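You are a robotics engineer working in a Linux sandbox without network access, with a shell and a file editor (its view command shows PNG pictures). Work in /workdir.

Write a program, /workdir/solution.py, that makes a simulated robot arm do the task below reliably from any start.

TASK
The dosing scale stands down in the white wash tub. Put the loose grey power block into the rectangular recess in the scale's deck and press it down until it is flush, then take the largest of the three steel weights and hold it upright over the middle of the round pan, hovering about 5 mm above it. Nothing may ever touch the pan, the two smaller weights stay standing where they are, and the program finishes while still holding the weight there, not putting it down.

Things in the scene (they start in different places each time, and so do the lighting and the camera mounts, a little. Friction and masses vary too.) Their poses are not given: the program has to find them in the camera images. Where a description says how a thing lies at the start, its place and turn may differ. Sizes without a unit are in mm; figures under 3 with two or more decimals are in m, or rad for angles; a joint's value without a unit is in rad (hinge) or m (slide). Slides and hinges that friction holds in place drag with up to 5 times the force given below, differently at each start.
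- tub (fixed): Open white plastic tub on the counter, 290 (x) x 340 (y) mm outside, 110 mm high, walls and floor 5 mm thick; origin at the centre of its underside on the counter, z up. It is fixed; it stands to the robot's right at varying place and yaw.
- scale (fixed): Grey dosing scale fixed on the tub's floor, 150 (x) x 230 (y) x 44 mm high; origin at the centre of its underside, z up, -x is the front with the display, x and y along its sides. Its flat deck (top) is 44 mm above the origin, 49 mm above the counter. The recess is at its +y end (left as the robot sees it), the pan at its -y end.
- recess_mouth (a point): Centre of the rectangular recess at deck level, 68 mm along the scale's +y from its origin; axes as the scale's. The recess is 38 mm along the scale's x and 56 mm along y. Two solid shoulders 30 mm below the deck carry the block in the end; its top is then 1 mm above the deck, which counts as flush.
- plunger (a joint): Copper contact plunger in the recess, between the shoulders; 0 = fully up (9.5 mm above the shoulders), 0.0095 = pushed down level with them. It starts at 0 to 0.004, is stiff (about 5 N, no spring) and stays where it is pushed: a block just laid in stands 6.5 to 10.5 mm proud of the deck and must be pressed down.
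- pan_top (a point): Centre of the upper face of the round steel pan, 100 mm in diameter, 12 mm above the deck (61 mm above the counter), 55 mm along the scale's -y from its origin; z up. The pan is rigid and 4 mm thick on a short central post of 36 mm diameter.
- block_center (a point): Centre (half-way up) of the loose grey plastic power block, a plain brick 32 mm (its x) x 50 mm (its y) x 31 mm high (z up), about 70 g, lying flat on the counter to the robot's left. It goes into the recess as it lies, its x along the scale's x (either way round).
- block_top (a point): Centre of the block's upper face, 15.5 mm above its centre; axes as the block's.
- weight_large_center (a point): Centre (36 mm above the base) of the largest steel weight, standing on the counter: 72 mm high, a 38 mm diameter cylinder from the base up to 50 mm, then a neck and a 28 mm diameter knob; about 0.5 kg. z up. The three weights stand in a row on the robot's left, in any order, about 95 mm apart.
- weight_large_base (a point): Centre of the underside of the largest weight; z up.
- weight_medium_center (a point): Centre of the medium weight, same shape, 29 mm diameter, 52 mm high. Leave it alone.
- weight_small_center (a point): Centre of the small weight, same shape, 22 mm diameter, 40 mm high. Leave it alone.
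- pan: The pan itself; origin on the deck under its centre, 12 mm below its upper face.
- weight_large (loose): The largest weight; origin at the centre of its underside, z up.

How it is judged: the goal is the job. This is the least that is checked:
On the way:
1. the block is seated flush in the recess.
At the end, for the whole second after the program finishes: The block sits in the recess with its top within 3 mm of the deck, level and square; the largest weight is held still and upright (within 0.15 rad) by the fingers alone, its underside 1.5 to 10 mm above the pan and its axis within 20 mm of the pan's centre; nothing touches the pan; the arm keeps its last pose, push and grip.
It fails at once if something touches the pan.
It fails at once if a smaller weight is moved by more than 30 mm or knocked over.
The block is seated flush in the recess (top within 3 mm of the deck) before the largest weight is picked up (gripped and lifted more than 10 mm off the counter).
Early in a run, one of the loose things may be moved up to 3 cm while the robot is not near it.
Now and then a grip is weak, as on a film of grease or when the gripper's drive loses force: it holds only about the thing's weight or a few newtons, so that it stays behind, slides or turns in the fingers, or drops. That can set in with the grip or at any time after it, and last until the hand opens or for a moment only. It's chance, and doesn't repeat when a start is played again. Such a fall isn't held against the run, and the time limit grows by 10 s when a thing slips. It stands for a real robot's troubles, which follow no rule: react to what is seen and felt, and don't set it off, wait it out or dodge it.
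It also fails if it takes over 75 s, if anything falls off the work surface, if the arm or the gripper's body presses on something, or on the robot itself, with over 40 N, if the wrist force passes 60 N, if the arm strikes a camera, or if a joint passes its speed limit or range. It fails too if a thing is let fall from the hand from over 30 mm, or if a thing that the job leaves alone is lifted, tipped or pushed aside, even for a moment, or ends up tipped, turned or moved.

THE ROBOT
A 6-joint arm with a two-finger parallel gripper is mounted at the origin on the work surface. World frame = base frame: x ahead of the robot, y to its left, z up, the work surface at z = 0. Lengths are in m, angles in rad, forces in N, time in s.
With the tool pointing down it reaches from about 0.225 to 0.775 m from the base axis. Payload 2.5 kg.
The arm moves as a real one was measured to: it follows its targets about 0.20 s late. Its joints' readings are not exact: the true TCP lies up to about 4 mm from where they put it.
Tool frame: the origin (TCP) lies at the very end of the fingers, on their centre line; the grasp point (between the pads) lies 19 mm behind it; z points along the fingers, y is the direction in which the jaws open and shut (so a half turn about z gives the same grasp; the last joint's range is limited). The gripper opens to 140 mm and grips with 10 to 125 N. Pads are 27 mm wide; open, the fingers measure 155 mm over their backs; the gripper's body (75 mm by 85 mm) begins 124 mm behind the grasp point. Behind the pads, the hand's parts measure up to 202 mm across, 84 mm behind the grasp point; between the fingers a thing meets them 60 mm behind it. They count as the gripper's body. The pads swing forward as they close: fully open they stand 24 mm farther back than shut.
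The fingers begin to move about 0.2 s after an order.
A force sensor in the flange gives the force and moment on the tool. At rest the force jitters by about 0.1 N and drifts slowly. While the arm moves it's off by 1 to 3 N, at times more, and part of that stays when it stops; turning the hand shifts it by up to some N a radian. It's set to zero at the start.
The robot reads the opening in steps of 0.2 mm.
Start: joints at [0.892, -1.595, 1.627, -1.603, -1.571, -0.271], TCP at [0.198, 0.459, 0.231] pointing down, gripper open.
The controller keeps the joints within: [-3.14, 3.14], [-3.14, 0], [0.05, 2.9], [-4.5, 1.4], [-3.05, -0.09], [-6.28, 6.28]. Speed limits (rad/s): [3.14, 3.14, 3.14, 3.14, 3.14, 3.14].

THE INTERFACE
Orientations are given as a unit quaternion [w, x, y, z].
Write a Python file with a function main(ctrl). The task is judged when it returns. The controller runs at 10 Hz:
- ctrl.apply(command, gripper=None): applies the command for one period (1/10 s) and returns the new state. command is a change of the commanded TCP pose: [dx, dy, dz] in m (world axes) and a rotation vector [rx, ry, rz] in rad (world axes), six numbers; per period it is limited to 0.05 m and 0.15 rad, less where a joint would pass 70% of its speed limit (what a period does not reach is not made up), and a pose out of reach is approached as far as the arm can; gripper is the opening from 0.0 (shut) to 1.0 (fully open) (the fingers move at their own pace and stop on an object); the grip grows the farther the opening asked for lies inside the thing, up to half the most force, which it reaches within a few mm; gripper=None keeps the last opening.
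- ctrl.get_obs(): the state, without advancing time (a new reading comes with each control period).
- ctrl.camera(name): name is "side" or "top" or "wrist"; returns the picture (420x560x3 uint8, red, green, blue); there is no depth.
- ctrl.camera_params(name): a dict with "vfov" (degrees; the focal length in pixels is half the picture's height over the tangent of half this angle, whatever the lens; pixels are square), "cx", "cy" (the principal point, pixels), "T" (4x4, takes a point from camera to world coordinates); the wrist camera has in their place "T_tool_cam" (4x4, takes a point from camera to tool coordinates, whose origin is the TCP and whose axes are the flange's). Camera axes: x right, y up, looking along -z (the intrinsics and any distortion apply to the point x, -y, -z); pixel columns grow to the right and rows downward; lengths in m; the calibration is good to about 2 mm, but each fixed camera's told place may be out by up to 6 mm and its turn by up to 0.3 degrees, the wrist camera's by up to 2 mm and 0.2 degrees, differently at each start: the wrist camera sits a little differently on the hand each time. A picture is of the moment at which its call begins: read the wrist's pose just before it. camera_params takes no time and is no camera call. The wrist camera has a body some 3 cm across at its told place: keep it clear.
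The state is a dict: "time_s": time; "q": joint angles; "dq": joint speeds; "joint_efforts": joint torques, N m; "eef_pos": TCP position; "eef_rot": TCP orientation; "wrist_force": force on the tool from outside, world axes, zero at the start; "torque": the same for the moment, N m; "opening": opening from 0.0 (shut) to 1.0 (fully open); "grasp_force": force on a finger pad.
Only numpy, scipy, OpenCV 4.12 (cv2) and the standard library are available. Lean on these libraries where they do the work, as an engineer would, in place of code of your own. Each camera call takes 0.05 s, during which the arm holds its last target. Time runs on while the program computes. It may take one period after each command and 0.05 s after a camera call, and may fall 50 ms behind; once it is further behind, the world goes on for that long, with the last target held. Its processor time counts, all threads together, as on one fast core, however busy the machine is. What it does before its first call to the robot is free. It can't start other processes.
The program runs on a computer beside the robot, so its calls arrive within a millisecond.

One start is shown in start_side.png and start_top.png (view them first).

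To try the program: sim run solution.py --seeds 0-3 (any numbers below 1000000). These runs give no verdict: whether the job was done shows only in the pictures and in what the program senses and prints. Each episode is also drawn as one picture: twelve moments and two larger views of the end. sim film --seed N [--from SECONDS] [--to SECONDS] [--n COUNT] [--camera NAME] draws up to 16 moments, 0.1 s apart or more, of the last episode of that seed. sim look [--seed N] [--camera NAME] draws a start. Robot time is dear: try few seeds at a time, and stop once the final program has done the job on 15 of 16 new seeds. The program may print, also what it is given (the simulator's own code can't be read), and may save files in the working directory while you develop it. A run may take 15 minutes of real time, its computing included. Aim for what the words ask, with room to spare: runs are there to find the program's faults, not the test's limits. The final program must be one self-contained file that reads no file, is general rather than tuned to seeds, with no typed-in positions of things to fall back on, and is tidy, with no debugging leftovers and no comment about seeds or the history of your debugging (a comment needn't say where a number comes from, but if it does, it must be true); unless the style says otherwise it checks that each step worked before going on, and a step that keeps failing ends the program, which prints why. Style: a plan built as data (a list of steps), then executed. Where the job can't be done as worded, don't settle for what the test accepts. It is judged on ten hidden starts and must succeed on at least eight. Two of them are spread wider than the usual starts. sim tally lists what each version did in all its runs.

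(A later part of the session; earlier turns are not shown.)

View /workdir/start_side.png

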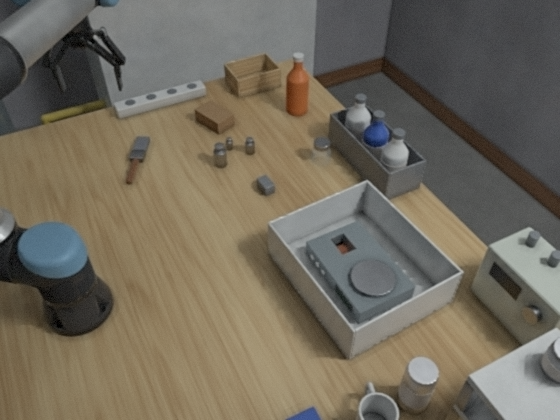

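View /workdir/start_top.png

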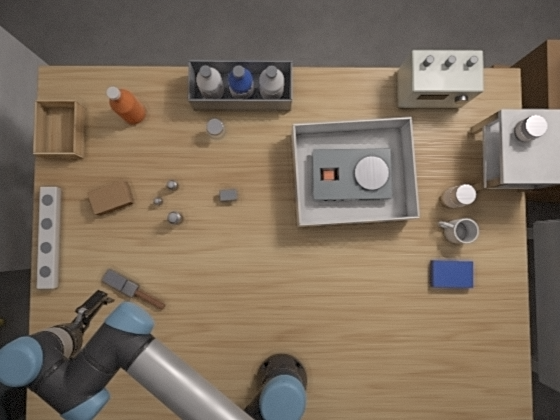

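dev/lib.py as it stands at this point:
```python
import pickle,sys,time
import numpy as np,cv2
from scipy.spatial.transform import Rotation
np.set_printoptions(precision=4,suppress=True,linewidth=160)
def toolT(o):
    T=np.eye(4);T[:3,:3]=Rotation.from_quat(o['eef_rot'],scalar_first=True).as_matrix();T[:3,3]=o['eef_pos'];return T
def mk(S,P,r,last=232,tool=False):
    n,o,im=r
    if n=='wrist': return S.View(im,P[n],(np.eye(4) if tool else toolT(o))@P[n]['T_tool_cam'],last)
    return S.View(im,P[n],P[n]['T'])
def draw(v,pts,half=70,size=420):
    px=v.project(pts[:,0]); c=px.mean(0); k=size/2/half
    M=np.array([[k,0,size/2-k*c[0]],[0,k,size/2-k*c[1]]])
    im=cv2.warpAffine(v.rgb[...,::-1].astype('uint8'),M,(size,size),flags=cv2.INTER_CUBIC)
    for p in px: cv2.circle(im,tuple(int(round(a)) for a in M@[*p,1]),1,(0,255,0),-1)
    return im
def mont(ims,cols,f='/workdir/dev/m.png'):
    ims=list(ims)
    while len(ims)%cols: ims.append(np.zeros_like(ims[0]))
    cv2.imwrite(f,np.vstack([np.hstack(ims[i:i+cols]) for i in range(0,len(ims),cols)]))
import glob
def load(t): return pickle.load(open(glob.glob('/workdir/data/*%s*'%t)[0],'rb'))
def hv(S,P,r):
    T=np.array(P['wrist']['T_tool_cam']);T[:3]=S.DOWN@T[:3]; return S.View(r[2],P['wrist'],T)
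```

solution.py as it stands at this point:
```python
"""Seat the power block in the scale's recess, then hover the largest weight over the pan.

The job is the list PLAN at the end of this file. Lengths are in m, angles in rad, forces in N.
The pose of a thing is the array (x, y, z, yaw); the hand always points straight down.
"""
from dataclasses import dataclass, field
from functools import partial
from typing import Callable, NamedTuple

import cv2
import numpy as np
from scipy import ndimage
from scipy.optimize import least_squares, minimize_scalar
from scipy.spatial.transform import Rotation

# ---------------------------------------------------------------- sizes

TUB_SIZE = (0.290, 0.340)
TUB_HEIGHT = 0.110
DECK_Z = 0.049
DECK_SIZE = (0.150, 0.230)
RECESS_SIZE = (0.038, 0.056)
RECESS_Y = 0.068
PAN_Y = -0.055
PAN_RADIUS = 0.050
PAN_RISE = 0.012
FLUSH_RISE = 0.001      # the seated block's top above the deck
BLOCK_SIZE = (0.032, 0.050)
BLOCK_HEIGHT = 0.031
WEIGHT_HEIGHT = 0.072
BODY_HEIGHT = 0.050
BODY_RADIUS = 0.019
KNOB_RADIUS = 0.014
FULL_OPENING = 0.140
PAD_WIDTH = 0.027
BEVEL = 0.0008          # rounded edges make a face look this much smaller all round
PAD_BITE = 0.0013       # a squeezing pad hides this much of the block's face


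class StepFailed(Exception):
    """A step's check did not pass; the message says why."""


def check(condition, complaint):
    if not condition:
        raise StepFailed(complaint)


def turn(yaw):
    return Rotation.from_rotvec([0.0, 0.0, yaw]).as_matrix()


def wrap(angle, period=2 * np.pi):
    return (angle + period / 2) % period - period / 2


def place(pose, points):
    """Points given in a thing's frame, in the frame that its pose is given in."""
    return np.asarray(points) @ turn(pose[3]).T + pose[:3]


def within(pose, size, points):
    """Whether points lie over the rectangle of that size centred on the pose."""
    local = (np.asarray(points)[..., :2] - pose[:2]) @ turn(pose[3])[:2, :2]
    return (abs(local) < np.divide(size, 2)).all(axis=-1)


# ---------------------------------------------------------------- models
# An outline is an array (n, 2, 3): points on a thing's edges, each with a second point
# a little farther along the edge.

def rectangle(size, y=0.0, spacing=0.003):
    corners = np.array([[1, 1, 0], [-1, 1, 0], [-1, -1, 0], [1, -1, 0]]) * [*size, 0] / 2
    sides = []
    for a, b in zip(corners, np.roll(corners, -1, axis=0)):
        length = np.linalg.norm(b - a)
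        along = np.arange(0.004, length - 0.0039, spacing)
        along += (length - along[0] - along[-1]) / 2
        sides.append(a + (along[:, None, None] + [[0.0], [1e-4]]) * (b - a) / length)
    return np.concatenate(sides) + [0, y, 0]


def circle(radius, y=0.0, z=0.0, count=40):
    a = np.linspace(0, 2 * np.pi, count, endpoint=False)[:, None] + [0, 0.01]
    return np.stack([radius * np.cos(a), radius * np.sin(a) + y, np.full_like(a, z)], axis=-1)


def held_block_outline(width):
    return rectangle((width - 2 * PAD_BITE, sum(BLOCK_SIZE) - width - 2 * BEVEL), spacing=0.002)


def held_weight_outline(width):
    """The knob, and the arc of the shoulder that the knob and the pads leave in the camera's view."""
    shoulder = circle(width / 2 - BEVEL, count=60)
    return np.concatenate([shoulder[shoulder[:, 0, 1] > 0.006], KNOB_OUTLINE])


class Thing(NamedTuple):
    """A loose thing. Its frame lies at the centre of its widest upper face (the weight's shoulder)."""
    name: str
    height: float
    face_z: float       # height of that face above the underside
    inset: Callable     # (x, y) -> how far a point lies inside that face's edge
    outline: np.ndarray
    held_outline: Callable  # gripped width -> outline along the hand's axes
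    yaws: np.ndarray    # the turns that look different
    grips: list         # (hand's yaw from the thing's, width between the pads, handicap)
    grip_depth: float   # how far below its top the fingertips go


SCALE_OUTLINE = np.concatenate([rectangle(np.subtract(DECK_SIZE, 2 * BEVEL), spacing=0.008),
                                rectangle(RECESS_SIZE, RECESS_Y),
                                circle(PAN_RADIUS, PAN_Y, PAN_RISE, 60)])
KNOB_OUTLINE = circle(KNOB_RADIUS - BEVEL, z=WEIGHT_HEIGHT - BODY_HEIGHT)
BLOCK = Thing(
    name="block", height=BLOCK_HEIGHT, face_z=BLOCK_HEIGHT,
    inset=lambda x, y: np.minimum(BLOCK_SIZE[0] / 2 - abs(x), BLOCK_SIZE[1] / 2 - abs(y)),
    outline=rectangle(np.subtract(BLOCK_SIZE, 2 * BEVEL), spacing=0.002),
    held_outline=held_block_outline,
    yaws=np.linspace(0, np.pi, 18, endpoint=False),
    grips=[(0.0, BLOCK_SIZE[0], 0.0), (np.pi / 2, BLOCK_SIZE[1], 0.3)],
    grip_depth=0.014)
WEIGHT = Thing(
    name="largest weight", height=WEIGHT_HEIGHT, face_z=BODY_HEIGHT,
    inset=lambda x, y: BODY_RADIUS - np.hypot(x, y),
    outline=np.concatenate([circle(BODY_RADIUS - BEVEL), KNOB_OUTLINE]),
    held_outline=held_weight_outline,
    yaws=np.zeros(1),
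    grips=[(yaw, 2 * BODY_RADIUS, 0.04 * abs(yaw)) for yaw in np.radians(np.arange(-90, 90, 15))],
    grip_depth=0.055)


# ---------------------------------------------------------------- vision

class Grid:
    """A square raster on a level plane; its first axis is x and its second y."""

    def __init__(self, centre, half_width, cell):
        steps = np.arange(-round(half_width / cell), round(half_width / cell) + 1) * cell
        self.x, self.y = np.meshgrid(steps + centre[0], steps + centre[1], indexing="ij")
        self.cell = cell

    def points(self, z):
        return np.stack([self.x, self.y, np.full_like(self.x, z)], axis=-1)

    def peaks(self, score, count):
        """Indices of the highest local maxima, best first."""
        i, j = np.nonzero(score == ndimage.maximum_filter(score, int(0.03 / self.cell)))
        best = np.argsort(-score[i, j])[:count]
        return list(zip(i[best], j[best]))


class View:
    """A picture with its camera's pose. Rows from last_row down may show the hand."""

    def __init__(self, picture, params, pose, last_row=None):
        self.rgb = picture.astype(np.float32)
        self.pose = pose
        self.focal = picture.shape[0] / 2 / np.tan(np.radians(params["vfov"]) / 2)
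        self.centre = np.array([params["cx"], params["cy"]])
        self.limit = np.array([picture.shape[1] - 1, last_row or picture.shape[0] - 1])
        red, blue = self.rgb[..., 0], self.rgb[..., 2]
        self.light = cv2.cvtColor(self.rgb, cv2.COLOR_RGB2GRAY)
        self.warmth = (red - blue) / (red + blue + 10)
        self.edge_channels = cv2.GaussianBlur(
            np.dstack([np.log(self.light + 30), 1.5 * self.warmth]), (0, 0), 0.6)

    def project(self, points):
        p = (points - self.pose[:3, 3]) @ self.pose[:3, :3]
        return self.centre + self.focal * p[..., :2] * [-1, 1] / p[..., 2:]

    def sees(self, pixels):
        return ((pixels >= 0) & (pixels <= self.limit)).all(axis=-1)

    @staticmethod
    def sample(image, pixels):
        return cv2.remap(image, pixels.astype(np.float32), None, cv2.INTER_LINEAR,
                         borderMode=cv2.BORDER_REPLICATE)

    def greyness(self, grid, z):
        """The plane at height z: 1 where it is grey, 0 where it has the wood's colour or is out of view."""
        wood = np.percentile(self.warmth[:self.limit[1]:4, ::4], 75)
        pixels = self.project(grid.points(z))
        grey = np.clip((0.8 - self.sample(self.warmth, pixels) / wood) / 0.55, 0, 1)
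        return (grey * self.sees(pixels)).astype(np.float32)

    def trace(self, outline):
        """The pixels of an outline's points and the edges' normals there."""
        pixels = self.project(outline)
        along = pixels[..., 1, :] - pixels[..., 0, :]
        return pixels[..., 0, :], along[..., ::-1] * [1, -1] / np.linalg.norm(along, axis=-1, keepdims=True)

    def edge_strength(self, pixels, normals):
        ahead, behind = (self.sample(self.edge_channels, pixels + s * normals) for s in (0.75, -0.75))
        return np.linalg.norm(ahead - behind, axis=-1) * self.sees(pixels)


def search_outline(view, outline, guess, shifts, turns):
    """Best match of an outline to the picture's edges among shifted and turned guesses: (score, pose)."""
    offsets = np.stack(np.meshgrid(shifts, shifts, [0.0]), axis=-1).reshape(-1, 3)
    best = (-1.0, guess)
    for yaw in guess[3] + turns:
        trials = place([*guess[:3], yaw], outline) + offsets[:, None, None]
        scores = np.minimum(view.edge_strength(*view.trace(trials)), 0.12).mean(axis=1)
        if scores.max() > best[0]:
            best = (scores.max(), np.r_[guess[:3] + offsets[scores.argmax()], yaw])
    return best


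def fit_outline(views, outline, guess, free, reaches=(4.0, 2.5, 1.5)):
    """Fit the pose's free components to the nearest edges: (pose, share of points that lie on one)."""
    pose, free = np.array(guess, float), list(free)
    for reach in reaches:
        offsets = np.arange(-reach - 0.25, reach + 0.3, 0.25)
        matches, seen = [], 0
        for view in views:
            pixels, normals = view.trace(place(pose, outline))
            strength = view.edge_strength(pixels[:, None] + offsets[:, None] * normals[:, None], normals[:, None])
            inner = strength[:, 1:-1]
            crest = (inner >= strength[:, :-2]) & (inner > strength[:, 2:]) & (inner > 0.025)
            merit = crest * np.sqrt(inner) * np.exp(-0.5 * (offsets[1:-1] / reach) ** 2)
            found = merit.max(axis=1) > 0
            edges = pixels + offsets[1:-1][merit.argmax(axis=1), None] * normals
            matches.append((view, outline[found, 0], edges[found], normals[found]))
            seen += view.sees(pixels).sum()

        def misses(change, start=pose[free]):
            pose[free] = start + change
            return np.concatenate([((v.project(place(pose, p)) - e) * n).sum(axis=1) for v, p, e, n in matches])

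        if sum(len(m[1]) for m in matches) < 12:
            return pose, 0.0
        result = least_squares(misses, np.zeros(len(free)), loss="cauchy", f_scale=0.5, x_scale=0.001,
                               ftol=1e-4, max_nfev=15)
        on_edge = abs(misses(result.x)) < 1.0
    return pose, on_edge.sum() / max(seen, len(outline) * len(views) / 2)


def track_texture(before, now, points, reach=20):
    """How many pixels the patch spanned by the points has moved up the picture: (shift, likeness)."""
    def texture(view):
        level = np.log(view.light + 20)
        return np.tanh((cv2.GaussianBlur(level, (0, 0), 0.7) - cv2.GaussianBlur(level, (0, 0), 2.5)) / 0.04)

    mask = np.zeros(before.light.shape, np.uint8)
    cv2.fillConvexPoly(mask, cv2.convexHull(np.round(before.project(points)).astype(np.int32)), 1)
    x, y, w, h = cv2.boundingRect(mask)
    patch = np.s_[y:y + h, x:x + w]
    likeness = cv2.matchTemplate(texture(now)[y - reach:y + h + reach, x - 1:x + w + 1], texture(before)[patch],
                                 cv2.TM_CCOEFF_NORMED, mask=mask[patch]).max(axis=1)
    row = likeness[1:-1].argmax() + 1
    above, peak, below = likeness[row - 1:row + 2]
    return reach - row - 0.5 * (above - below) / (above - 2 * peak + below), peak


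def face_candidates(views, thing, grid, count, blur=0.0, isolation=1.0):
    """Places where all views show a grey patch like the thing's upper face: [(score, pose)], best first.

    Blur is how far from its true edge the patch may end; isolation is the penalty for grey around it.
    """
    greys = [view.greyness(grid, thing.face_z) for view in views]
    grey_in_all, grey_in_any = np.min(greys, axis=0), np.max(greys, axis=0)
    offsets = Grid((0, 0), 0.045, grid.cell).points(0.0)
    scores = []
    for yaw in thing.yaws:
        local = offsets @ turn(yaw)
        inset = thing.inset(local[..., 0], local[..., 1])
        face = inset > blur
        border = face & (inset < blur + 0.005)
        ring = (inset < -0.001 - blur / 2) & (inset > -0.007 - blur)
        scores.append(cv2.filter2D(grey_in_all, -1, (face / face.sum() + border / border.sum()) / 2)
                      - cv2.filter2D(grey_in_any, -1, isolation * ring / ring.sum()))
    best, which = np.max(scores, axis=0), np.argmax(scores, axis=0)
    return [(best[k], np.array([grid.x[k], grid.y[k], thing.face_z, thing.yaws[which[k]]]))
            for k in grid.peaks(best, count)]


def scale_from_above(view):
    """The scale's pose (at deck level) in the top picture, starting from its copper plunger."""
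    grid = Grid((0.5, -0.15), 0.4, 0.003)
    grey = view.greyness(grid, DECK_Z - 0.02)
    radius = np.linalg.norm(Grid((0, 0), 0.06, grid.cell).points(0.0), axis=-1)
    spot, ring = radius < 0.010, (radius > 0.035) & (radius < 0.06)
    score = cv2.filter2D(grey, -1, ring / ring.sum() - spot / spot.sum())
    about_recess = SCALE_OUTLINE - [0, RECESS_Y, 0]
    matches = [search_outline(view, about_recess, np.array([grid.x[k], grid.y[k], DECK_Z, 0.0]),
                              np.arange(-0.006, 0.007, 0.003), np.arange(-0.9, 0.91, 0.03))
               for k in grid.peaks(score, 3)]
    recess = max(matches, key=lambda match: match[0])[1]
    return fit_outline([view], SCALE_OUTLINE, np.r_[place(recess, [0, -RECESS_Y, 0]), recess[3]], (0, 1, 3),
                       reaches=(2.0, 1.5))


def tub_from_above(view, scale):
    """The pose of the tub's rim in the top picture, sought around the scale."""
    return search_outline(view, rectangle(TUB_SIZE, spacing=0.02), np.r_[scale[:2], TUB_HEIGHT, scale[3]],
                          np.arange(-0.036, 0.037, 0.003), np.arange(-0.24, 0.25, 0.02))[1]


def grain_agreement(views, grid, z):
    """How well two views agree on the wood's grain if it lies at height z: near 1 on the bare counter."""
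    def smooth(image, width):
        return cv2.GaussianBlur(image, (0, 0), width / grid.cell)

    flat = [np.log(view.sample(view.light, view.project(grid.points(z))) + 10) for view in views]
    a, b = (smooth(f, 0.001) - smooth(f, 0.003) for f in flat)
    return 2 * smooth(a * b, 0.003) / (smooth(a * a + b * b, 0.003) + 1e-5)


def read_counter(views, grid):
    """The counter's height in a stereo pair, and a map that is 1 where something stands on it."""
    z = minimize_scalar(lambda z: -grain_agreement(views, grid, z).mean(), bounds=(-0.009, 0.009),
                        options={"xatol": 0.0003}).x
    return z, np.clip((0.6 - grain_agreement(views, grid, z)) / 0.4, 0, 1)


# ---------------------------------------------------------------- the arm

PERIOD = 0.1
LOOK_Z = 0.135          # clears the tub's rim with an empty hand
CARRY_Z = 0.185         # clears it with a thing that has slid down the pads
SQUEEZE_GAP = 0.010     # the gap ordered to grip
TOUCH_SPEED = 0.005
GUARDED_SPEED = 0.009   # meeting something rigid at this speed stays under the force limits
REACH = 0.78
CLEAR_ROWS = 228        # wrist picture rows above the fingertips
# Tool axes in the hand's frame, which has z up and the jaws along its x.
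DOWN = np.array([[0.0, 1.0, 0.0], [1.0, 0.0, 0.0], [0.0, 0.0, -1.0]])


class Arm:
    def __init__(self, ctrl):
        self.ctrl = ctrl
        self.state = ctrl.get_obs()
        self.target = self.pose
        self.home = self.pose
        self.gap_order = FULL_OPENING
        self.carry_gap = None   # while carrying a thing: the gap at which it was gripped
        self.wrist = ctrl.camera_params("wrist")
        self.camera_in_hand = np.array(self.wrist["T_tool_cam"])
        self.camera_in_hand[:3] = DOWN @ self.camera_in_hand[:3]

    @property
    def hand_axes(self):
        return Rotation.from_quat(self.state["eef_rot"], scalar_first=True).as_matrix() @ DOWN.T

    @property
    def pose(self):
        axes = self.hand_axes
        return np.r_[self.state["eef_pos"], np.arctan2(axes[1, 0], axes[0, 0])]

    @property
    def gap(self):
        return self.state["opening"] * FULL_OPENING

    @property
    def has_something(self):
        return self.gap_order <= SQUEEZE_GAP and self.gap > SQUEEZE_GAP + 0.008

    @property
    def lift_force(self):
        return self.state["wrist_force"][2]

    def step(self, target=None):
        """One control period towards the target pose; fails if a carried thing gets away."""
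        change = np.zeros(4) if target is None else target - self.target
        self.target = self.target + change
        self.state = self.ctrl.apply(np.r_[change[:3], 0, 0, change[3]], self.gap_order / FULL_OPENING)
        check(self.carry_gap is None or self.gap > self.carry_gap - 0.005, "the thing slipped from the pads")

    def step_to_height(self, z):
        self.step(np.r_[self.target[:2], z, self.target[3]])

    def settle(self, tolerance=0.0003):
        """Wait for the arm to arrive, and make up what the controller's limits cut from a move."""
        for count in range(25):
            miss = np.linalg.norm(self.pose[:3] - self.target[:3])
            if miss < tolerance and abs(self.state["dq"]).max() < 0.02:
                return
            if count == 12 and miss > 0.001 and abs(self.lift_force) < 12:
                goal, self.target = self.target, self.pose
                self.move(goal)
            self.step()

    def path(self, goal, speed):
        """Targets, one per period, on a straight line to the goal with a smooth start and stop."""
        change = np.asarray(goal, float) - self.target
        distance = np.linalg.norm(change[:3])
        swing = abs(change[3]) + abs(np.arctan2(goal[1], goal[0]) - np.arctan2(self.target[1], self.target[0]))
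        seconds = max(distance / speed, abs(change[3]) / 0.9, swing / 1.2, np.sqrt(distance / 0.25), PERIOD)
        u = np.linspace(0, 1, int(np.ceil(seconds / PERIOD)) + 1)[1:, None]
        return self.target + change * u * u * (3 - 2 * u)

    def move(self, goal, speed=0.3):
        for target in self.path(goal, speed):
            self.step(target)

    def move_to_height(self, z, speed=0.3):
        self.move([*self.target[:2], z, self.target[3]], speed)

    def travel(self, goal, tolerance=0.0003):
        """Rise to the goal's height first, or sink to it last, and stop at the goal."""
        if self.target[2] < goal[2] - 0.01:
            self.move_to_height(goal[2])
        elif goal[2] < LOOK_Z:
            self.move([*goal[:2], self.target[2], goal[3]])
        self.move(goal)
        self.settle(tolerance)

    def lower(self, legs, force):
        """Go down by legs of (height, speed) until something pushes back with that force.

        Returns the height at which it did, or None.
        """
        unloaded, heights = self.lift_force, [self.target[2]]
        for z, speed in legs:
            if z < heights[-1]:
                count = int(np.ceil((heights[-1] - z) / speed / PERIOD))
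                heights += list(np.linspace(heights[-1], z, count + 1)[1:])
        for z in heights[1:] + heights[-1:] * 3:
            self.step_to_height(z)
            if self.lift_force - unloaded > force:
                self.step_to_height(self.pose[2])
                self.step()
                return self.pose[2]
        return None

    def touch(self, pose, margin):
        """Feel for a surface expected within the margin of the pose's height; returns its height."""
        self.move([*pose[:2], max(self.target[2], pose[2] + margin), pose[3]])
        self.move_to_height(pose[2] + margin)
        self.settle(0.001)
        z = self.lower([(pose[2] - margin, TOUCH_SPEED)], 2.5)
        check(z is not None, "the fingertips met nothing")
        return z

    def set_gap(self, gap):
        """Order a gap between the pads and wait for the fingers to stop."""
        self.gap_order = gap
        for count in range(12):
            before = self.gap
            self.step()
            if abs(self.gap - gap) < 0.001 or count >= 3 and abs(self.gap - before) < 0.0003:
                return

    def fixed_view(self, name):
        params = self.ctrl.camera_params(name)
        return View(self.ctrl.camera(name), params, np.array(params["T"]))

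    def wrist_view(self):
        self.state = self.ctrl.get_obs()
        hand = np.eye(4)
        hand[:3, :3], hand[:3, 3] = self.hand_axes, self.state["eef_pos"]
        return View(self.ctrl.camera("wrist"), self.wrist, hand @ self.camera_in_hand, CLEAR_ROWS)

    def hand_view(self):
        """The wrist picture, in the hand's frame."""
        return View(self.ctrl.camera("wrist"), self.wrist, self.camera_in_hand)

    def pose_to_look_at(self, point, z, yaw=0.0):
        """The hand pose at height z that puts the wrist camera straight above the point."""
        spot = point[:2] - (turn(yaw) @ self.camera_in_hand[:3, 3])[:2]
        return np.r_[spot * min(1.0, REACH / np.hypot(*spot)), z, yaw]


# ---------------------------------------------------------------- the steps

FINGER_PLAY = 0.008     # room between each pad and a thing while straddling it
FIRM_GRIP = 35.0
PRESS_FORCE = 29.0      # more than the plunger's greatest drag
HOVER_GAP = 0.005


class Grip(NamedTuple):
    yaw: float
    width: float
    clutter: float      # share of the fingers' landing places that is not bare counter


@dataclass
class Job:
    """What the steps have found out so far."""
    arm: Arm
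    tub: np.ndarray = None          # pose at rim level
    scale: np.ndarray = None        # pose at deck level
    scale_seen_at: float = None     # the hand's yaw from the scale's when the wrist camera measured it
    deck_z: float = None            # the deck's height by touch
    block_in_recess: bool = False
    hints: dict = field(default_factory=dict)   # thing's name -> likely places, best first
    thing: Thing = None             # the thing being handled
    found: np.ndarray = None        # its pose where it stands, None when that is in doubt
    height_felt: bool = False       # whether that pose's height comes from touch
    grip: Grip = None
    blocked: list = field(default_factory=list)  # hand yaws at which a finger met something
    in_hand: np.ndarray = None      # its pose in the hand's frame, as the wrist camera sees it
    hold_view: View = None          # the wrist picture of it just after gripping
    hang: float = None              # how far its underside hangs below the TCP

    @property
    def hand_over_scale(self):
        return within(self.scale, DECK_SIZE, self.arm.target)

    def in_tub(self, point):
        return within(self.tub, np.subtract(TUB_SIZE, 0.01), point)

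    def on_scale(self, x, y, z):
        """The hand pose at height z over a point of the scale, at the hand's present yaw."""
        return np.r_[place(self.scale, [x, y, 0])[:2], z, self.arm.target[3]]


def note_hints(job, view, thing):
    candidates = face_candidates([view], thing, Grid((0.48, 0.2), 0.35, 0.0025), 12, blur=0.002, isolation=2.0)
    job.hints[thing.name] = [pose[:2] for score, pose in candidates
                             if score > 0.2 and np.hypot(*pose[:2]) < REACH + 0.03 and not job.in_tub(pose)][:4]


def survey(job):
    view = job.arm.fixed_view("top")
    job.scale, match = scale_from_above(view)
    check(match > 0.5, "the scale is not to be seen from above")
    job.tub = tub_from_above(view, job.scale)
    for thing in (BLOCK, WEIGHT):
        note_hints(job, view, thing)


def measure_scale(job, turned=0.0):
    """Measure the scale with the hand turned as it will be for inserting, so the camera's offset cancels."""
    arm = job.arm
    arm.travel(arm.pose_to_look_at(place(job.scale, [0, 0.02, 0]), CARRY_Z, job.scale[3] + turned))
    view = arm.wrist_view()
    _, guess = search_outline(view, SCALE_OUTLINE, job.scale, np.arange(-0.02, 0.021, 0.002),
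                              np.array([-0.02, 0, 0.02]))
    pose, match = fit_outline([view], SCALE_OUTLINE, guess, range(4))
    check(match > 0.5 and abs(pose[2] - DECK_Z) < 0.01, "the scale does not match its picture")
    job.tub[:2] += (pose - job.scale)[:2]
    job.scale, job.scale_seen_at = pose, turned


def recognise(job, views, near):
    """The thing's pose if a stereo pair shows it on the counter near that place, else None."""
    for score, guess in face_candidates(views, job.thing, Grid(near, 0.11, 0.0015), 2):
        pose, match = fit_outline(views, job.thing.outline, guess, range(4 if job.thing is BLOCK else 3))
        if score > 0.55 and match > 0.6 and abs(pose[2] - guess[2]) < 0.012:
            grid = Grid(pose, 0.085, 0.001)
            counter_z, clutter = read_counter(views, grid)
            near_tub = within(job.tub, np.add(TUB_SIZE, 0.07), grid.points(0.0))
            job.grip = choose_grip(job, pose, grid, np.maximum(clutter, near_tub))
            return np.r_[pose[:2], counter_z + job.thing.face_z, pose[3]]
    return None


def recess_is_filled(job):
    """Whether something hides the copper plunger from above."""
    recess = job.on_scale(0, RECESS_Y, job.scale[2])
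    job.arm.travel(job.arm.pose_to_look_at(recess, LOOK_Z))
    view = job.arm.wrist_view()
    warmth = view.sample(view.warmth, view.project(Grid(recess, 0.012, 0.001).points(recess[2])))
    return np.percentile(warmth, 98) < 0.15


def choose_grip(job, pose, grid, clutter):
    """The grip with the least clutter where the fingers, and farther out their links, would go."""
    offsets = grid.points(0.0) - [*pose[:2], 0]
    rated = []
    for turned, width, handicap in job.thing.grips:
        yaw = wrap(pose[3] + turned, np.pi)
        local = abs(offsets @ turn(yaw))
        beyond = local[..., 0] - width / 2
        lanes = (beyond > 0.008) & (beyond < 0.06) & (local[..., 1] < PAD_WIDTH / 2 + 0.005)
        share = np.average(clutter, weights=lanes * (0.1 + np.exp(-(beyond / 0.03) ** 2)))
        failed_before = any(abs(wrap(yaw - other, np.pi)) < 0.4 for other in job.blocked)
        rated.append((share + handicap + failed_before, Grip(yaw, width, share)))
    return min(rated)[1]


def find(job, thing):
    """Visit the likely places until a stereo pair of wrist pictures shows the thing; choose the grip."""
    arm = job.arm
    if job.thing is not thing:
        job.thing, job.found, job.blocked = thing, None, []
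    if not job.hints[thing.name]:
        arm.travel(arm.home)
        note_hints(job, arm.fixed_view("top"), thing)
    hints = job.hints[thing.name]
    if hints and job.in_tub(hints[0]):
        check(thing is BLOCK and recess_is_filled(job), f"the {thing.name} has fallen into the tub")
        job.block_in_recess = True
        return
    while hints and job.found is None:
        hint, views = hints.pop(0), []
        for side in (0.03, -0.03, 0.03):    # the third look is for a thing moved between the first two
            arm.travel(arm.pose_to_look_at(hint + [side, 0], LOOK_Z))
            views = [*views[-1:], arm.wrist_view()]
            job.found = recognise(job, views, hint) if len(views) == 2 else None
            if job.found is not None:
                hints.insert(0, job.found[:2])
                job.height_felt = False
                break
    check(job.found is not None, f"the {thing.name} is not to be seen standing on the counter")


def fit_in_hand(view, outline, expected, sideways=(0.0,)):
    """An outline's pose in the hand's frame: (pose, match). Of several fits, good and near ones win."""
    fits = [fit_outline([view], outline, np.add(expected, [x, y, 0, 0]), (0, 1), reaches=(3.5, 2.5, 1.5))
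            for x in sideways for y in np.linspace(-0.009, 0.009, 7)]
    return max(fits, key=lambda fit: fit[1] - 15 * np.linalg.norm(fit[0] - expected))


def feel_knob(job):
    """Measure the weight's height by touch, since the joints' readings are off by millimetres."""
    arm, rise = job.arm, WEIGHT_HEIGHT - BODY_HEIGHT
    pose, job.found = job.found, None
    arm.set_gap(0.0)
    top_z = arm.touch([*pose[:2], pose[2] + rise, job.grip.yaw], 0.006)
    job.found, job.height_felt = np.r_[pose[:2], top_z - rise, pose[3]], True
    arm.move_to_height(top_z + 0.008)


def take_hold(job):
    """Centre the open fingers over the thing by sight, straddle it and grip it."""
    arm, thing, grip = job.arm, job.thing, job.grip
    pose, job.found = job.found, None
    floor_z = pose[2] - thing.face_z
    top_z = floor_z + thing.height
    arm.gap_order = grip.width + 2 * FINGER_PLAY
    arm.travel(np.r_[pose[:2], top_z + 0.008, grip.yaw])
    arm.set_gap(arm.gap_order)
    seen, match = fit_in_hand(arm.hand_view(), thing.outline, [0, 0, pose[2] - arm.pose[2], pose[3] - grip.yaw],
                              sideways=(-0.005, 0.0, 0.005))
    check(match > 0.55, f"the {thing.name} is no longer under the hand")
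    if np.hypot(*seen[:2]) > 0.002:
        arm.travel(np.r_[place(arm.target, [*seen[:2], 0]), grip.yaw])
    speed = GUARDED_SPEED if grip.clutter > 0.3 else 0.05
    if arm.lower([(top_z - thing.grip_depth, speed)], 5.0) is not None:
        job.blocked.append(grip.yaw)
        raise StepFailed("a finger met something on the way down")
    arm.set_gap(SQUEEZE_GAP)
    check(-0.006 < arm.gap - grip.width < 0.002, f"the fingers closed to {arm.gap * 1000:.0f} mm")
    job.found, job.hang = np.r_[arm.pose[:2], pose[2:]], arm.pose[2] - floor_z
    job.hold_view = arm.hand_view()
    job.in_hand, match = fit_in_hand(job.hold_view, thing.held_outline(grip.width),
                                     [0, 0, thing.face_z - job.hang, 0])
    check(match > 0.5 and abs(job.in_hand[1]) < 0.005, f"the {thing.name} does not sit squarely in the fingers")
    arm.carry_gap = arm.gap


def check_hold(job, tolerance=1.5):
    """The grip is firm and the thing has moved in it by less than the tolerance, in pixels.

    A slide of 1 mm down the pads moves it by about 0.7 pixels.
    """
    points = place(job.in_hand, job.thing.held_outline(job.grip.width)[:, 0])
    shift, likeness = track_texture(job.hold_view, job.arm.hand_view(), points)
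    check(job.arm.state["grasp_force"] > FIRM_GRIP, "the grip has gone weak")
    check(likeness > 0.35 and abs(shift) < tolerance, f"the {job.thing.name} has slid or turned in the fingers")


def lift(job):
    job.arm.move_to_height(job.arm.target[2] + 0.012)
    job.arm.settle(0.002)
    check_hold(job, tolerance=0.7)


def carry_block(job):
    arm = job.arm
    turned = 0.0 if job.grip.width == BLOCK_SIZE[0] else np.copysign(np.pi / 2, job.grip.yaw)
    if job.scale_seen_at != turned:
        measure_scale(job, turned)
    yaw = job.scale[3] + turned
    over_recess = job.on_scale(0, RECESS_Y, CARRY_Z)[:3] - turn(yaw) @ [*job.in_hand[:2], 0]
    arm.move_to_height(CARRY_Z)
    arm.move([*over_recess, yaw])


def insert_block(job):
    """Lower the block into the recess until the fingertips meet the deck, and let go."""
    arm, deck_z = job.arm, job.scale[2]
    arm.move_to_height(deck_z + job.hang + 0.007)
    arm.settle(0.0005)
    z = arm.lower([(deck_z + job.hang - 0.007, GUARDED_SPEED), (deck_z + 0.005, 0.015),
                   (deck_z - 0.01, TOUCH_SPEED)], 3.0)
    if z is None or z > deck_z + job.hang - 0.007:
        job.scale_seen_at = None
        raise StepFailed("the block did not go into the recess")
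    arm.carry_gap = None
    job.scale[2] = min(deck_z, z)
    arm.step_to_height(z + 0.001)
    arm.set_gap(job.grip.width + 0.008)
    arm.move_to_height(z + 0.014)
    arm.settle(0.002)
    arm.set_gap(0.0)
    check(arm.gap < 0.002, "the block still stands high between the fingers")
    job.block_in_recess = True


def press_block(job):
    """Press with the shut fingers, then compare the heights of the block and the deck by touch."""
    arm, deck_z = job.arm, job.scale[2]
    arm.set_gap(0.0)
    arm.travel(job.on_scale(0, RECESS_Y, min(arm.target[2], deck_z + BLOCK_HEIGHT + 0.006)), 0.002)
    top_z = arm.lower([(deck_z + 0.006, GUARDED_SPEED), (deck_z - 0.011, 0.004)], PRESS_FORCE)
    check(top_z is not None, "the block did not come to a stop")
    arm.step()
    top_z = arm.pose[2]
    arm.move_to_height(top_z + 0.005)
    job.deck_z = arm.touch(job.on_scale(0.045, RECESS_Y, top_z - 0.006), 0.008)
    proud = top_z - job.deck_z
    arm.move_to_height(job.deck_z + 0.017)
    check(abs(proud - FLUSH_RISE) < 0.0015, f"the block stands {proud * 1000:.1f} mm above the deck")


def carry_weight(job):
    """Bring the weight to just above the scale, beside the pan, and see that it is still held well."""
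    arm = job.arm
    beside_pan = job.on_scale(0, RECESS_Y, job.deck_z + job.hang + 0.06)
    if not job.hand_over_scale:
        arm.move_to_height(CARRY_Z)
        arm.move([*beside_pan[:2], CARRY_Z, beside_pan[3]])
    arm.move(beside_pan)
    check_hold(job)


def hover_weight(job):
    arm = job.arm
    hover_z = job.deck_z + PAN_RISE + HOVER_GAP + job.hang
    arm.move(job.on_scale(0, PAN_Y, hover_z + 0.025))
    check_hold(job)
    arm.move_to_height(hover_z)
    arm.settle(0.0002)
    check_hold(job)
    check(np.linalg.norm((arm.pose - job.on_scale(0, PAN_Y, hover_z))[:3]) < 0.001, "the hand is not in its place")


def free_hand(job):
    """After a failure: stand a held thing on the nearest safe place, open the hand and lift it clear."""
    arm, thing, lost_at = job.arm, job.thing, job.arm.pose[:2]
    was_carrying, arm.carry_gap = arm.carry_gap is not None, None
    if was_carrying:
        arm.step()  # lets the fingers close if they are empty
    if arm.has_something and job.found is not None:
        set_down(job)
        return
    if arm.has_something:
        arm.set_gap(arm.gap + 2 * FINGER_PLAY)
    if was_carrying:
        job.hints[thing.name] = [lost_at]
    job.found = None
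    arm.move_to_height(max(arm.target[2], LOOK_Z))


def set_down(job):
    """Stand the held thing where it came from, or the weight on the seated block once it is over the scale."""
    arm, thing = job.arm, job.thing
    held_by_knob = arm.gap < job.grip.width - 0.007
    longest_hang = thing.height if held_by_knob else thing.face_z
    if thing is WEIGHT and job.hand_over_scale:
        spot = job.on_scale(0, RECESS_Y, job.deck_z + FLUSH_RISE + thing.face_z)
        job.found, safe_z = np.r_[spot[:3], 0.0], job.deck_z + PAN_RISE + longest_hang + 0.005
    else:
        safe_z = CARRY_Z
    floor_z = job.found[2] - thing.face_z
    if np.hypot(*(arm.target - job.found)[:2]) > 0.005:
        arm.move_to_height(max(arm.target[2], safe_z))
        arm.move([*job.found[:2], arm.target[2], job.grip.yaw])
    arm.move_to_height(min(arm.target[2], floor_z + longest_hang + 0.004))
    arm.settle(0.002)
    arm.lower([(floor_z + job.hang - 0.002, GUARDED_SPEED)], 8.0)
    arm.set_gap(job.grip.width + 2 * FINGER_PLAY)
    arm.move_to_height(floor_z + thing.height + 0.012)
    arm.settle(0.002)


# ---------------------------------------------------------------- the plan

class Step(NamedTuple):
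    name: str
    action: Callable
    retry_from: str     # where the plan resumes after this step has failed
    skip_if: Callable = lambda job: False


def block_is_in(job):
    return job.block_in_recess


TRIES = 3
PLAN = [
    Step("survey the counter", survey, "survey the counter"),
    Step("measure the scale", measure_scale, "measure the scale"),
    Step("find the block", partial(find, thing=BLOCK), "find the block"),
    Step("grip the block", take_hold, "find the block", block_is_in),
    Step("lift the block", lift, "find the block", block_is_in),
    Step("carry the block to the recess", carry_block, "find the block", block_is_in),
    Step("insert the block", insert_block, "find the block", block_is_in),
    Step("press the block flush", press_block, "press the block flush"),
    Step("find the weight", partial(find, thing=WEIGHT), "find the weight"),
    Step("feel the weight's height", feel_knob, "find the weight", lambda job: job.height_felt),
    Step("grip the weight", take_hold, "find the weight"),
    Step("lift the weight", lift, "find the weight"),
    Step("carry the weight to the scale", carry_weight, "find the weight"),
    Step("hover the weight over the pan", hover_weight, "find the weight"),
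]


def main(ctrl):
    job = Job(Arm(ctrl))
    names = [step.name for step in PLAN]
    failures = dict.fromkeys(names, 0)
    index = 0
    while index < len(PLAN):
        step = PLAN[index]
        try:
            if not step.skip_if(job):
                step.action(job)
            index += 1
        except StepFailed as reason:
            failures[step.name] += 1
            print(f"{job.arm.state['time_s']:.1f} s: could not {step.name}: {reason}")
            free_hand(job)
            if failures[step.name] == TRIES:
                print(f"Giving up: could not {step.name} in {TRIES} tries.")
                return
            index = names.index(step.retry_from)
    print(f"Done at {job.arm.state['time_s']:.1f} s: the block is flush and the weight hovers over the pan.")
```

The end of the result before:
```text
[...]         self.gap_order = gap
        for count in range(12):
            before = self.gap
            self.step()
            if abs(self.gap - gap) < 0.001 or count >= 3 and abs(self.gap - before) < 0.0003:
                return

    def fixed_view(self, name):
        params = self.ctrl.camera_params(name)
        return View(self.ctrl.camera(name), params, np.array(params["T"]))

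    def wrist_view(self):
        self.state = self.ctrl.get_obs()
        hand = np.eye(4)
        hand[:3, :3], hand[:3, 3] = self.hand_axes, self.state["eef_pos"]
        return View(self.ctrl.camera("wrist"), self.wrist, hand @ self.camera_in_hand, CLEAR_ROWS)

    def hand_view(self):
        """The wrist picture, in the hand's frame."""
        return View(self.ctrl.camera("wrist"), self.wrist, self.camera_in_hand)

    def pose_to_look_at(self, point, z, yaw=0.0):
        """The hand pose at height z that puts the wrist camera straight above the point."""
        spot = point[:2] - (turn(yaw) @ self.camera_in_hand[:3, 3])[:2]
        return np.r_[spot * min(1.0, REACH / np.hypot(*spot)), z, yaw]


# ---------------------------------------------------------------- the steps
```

```bash
cd /workdir/dev; cat > t12.py <<'E'
from lib import *
res={}
for f in sorted(glob.glob('../data/run_[bcdij]*')):
    P,rec,log=pickle.load(open(f,'rb'))
    i=1
    while i<len(log):
        c=log[i]['cmd']
        if -.0055<c[2]<-.0003 and abs(c[:2]).max()<1e-9 and abs(log[i-1]['cmd'][2])<1e-9:
            j=i
            while j<len(log) and -.0055<log[j]['cmd'][2]<-.0003: j+=1
            if j-i>5:
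                F=np.array([o['wrist_force'][2] for o in log[i:j]])-log[i-1]['wrist_force'][2]
                g=log[i]['g']*140; z=log[i]['eef_pos'][2]
                k='insert' if abs(g-10)<1 and z>.06 and log[i]['opening']*140 not in (35,) else 'straddle' if g>20 else 'shut' if g<1 and abs(c[2])<.00055 else None
                if k: res.setdefault(k,[]).append(F[:-2].max() if k!='straddle' else F.max())
            i=j
        i+=1
for k,v in res.items(): print(k,len(v),np.sort(v)[-8:].round(1))
E
python3 t12.py
```

```text
insert 27 [0.6 0.6 0.6 0.6 0.6 0.6 0.6 0.8]
shut 48 [0.5 0.5 0.5 0.5 0.5 0.5 0.7 0.7]
straddle 29 [1.  1.  1.  1.1 1.1 1.2 1.2 1.3]
```

```bash
cd /workdir/dev; python3 - <<'E'
def rep(s,a,b):
    assert s.count(a)==1,(s.count(a),a); return s.replace(a,b)
s=open('p1.py').read()
s=rep(s,'''        self.rgb = picture.astype(np.float32)
''','''        rgb = picture.astype(np.float32)
''').replace("self.rgb","rgb")
s=rep(s,"Grid((0.5, -0.15), 0.4, 0.003)","Grid(*RIGHT_OF_COUNTER, 0.003)")
s=rep(s,"class Grid:","# The squares searched in the top picture: (centre, half-width).\nRIGHT_OF_COUNTER = ((0.5, -0.15), 0.4)\nLEFT_OF_COUNTER = ((0.48, 0.2), 0.35)\n\n\nclass Grid:")
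s=rep(s,"    return np.r_[x]" if False else "        self.warmth = (red - blue) / (red + blue + 10)\n","        self.warmth = (red - blue) / (red + blue + 10)  # high on wood and copper, near 0 on grey\n")
open('p1.py','w').write(s)
s=open('p2.py').read()
s=rep(s,"Grid((0.48, 0.2), 0.35, 0.0025)","Grid(*LEFT_OF_COUNTER, 0.0025)")
s=rep(s,"TOUCH_SPEED = 0.005\n","TRAVEL_SPEED = 0.3\nTOUCH_SPEED = 0.005\n")
s=rep(s,"def path(self, goal, speed):","def path(self, goal):")
s=rep(s,"max(distance / speed, abs(change[3])","max(distance / TRAVEL_SPEED, abs(change[3])")
s=rep(s,"def move(self, goal, speed=0.3):\n        for target in self.path(goal, speed):","def move(self, goal):\n        for target in self.path(goal):")
s=rep(s,"def move_to_height(self, z, speed=0.3):\n        self.move([*self.target[:2], z, self.target[3]], speed)","def move_to_height(self, z):\n        self.move([*self.target[:2], z, self.target[3]])")
s=rep(s,'''    def fixed_view(self, name):
        params = self.ctrl.camera_params(name)
        return View(self.ctrl.camera(name), params''','''    def top_view(self):
        params = self.ctrl.camera_params("top")
        return View(self.ctrl.camera("top"), params''').replace('fixed_view("top")','top_view()')
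s=rep(s,'''    top_z = arm.lower([(deck_z + 0.006, GUARDED_SPEED), (deck_z - 0.011, 0.004)], PRESS_FORCE)
    check(top_z is not None, "the block did not come to a stop")
    arm.step()
''','''    stop = arm.lower([(deck_z + 0.006, GUARDED_SPEED), (deck_z - 0.011, 0.004)], PRESS_FORCE)
    check(stop is not None, "the block did not come to a stop")
    arm.step()  # lets the force ease off before the height is read
''')
s=rep(s,'''mm above the deck")
''','''mm above the deck")
    print(f"{arm.state['time_s']:.1f} s: the block is seated, its top {proud * 1000:.1f} mm above the deck")
''')
s=rep(s,"moves it by about 0.7 pixels","moves it by 0.5 to 0.7 pixels")
s=rep(s,'''def carry_block(job):
''','''def carry_block(job):
    """Bring the block over the recess, square to it, allowing for where it sits in the fingers."""
''')
s=rep(s,'''def hover_weight(job):
''','''def hover_weight(job):
    """Lower the weight to its height over the pan, checking the hold on the way and at the end."""
''')
s=rep(s,'''def lift(job):
''','''def lift(job):
    """Raise the thing a little and see that it came along."""
''')
s=rep(s,'''def survey(job):
''','''def survey(job):
    """Find the scale and the tub, and likely places of the block and the weight, in the top picture."""
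''')
open('p2.py','w').write(s)
E
cat p1.py p2.py | grep -v '#DBG' > ../solution.py; cd ..; grep -n 'print\|DBG\|seed' solution.py; wc -l solution.py; sim run solution.py --seeds 2000-2007
```

```text
719:    print(f"{arm.state['time_s']:.1f} s: the block is seated, its top {proud * 1000:.1f} mm above the deck")
829:            print(f"{job.arm.state['time_s']:.1f} s: could not {step.name}: {reason}")
832:                print(f"Giving up: could not {step.name} in {TRIES} tries.")
835:    print(f"Done at {job.arm.state['time_s']:.1f} s: the block is flush and the weight hovers over the pan.")
835 solution.py
seed 2000: ran (46.48 s, 0.72 s of it while the program computed)
  peaks (forces smoothed over 0.04 s; joint_speed as a share of its limit): {'wrist_N': 30.37, 'joint_speed': 0.44}
  printed:
    26.0 s: the block is seated, its top 0.6 mm above the deck
    Done at 45.1 s: the block is flush and the weight hovers over the pan.
seed 2001: ran (51.19 s, 0.69 s of it while the program computed)
  peaks (forces smoothed over 0.04 s; joint_speed as a share of its limit): {'wrist_N': 33.74, 'joint_speed': 0.51}
  printed:
    11.1 s: could not lift the block: the block has slid or turned in the fingers
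    30.7 s: the block is seated, its top 0.8 mm above the deck
    Done at 49.8 s: the block is flush and the weight hovers over the pan.
seed 2002: ran (44.26 s, 0.71 s of it while the program computed)
  peaks (forces smoothed over 0.04 s; joint_speed as a share of its limit): {'wrist_N': 31.91, 'joint_speed': 0.52}
  printed:
    24.5 s: the block is seated, its top 0.7 mm above the deck
    Done at 42.9 s: the block is flush and the weight hovers over the pan.
seed 2003: ran (42.0 s, 0.65 s of it while the program computed)
  peaks (forces smoothed over 0.04 s; joint_speed as a share of its limit): {'wrist_N': 43.86, 'joint_speed': 0.49}
  printed:
    23.1 s: the block is seated, its top 0.7 mm above the deck
    Done at 40.6 s: the block is flush and the weight hovers over the pan.
seed 2004: ran (46.01 s, 0.66 s of it while the program computed)
  peaks (forces smoothed over 0.04 s; joint_speed as a share of its limit): {'wrist_N': 32.39, 'joint_speed': 0.52}
  printed:
    25.4 s: the block is seated, its top 0.7 mm above the deck
    Done at 44.7 s: the block is flush and the weight hovers over the pan.
seed 2005: ran (42.93 s, 0.68 s of it while the program computed)
  peaks (forces smoothed over 0.04 s; joint_speed as a share of its limit): {'wrist_N': 36.04, 'joint_speed': 0.45}
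  printed:
    24.5 s: the block is seated, its top 0.7 mm above the deck
    Done at 41.6 s: the block is flush and the weight hovers over the pan.
seed 2006: ran (45.68 s, 0.72 s of it while the program computed)
  peaks (forces smoothed over 0.04 s; joint_speed as a share of its limit): {'wrist_N': 34.21, 'joint_speed': 0.45}
  printed:
    25.4 s: the block is seated, its top 0.6 mm above the deck
    Done at 44.3 s: the block is flush and the weight hovers over the pan.
seed 2007: ran (44.28 s, 0.62 s of it while the program computed)
  peaks (forces smoothed over 0.04 s; joint_speed as a share of its limit): {'wrist_N': 35.07, 'joint_speed': 0.45}
  printed:
    25.0 s: the block is seated, its top 0.7 mm above the deck
    Done at 42.9 s: the block is flush and the weight hovers over the pan.
seed 2000 drawn, picture: /workdir/pics/film_43_2000.png
seed 2001 drawn, picture: /workdir/pics/film_43_2001.png
seed 2002 drawn, picture: /workdir/pics/film_43_2002.png
seed 2003 drawn, picture: /workdir/pics/film_43_2003.png
seed 2004 drawn, picture: /workdir/pics/film_43_2004.png
seed 2005 drawn, picture: /workdir/pics/film_43_2005.png
seed 2006 drawn, picture: /workdir/pics/film_43_2006.png
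seed 2007 drawn, picture: /workdir/pics/film_43_2007.png
8 run
```

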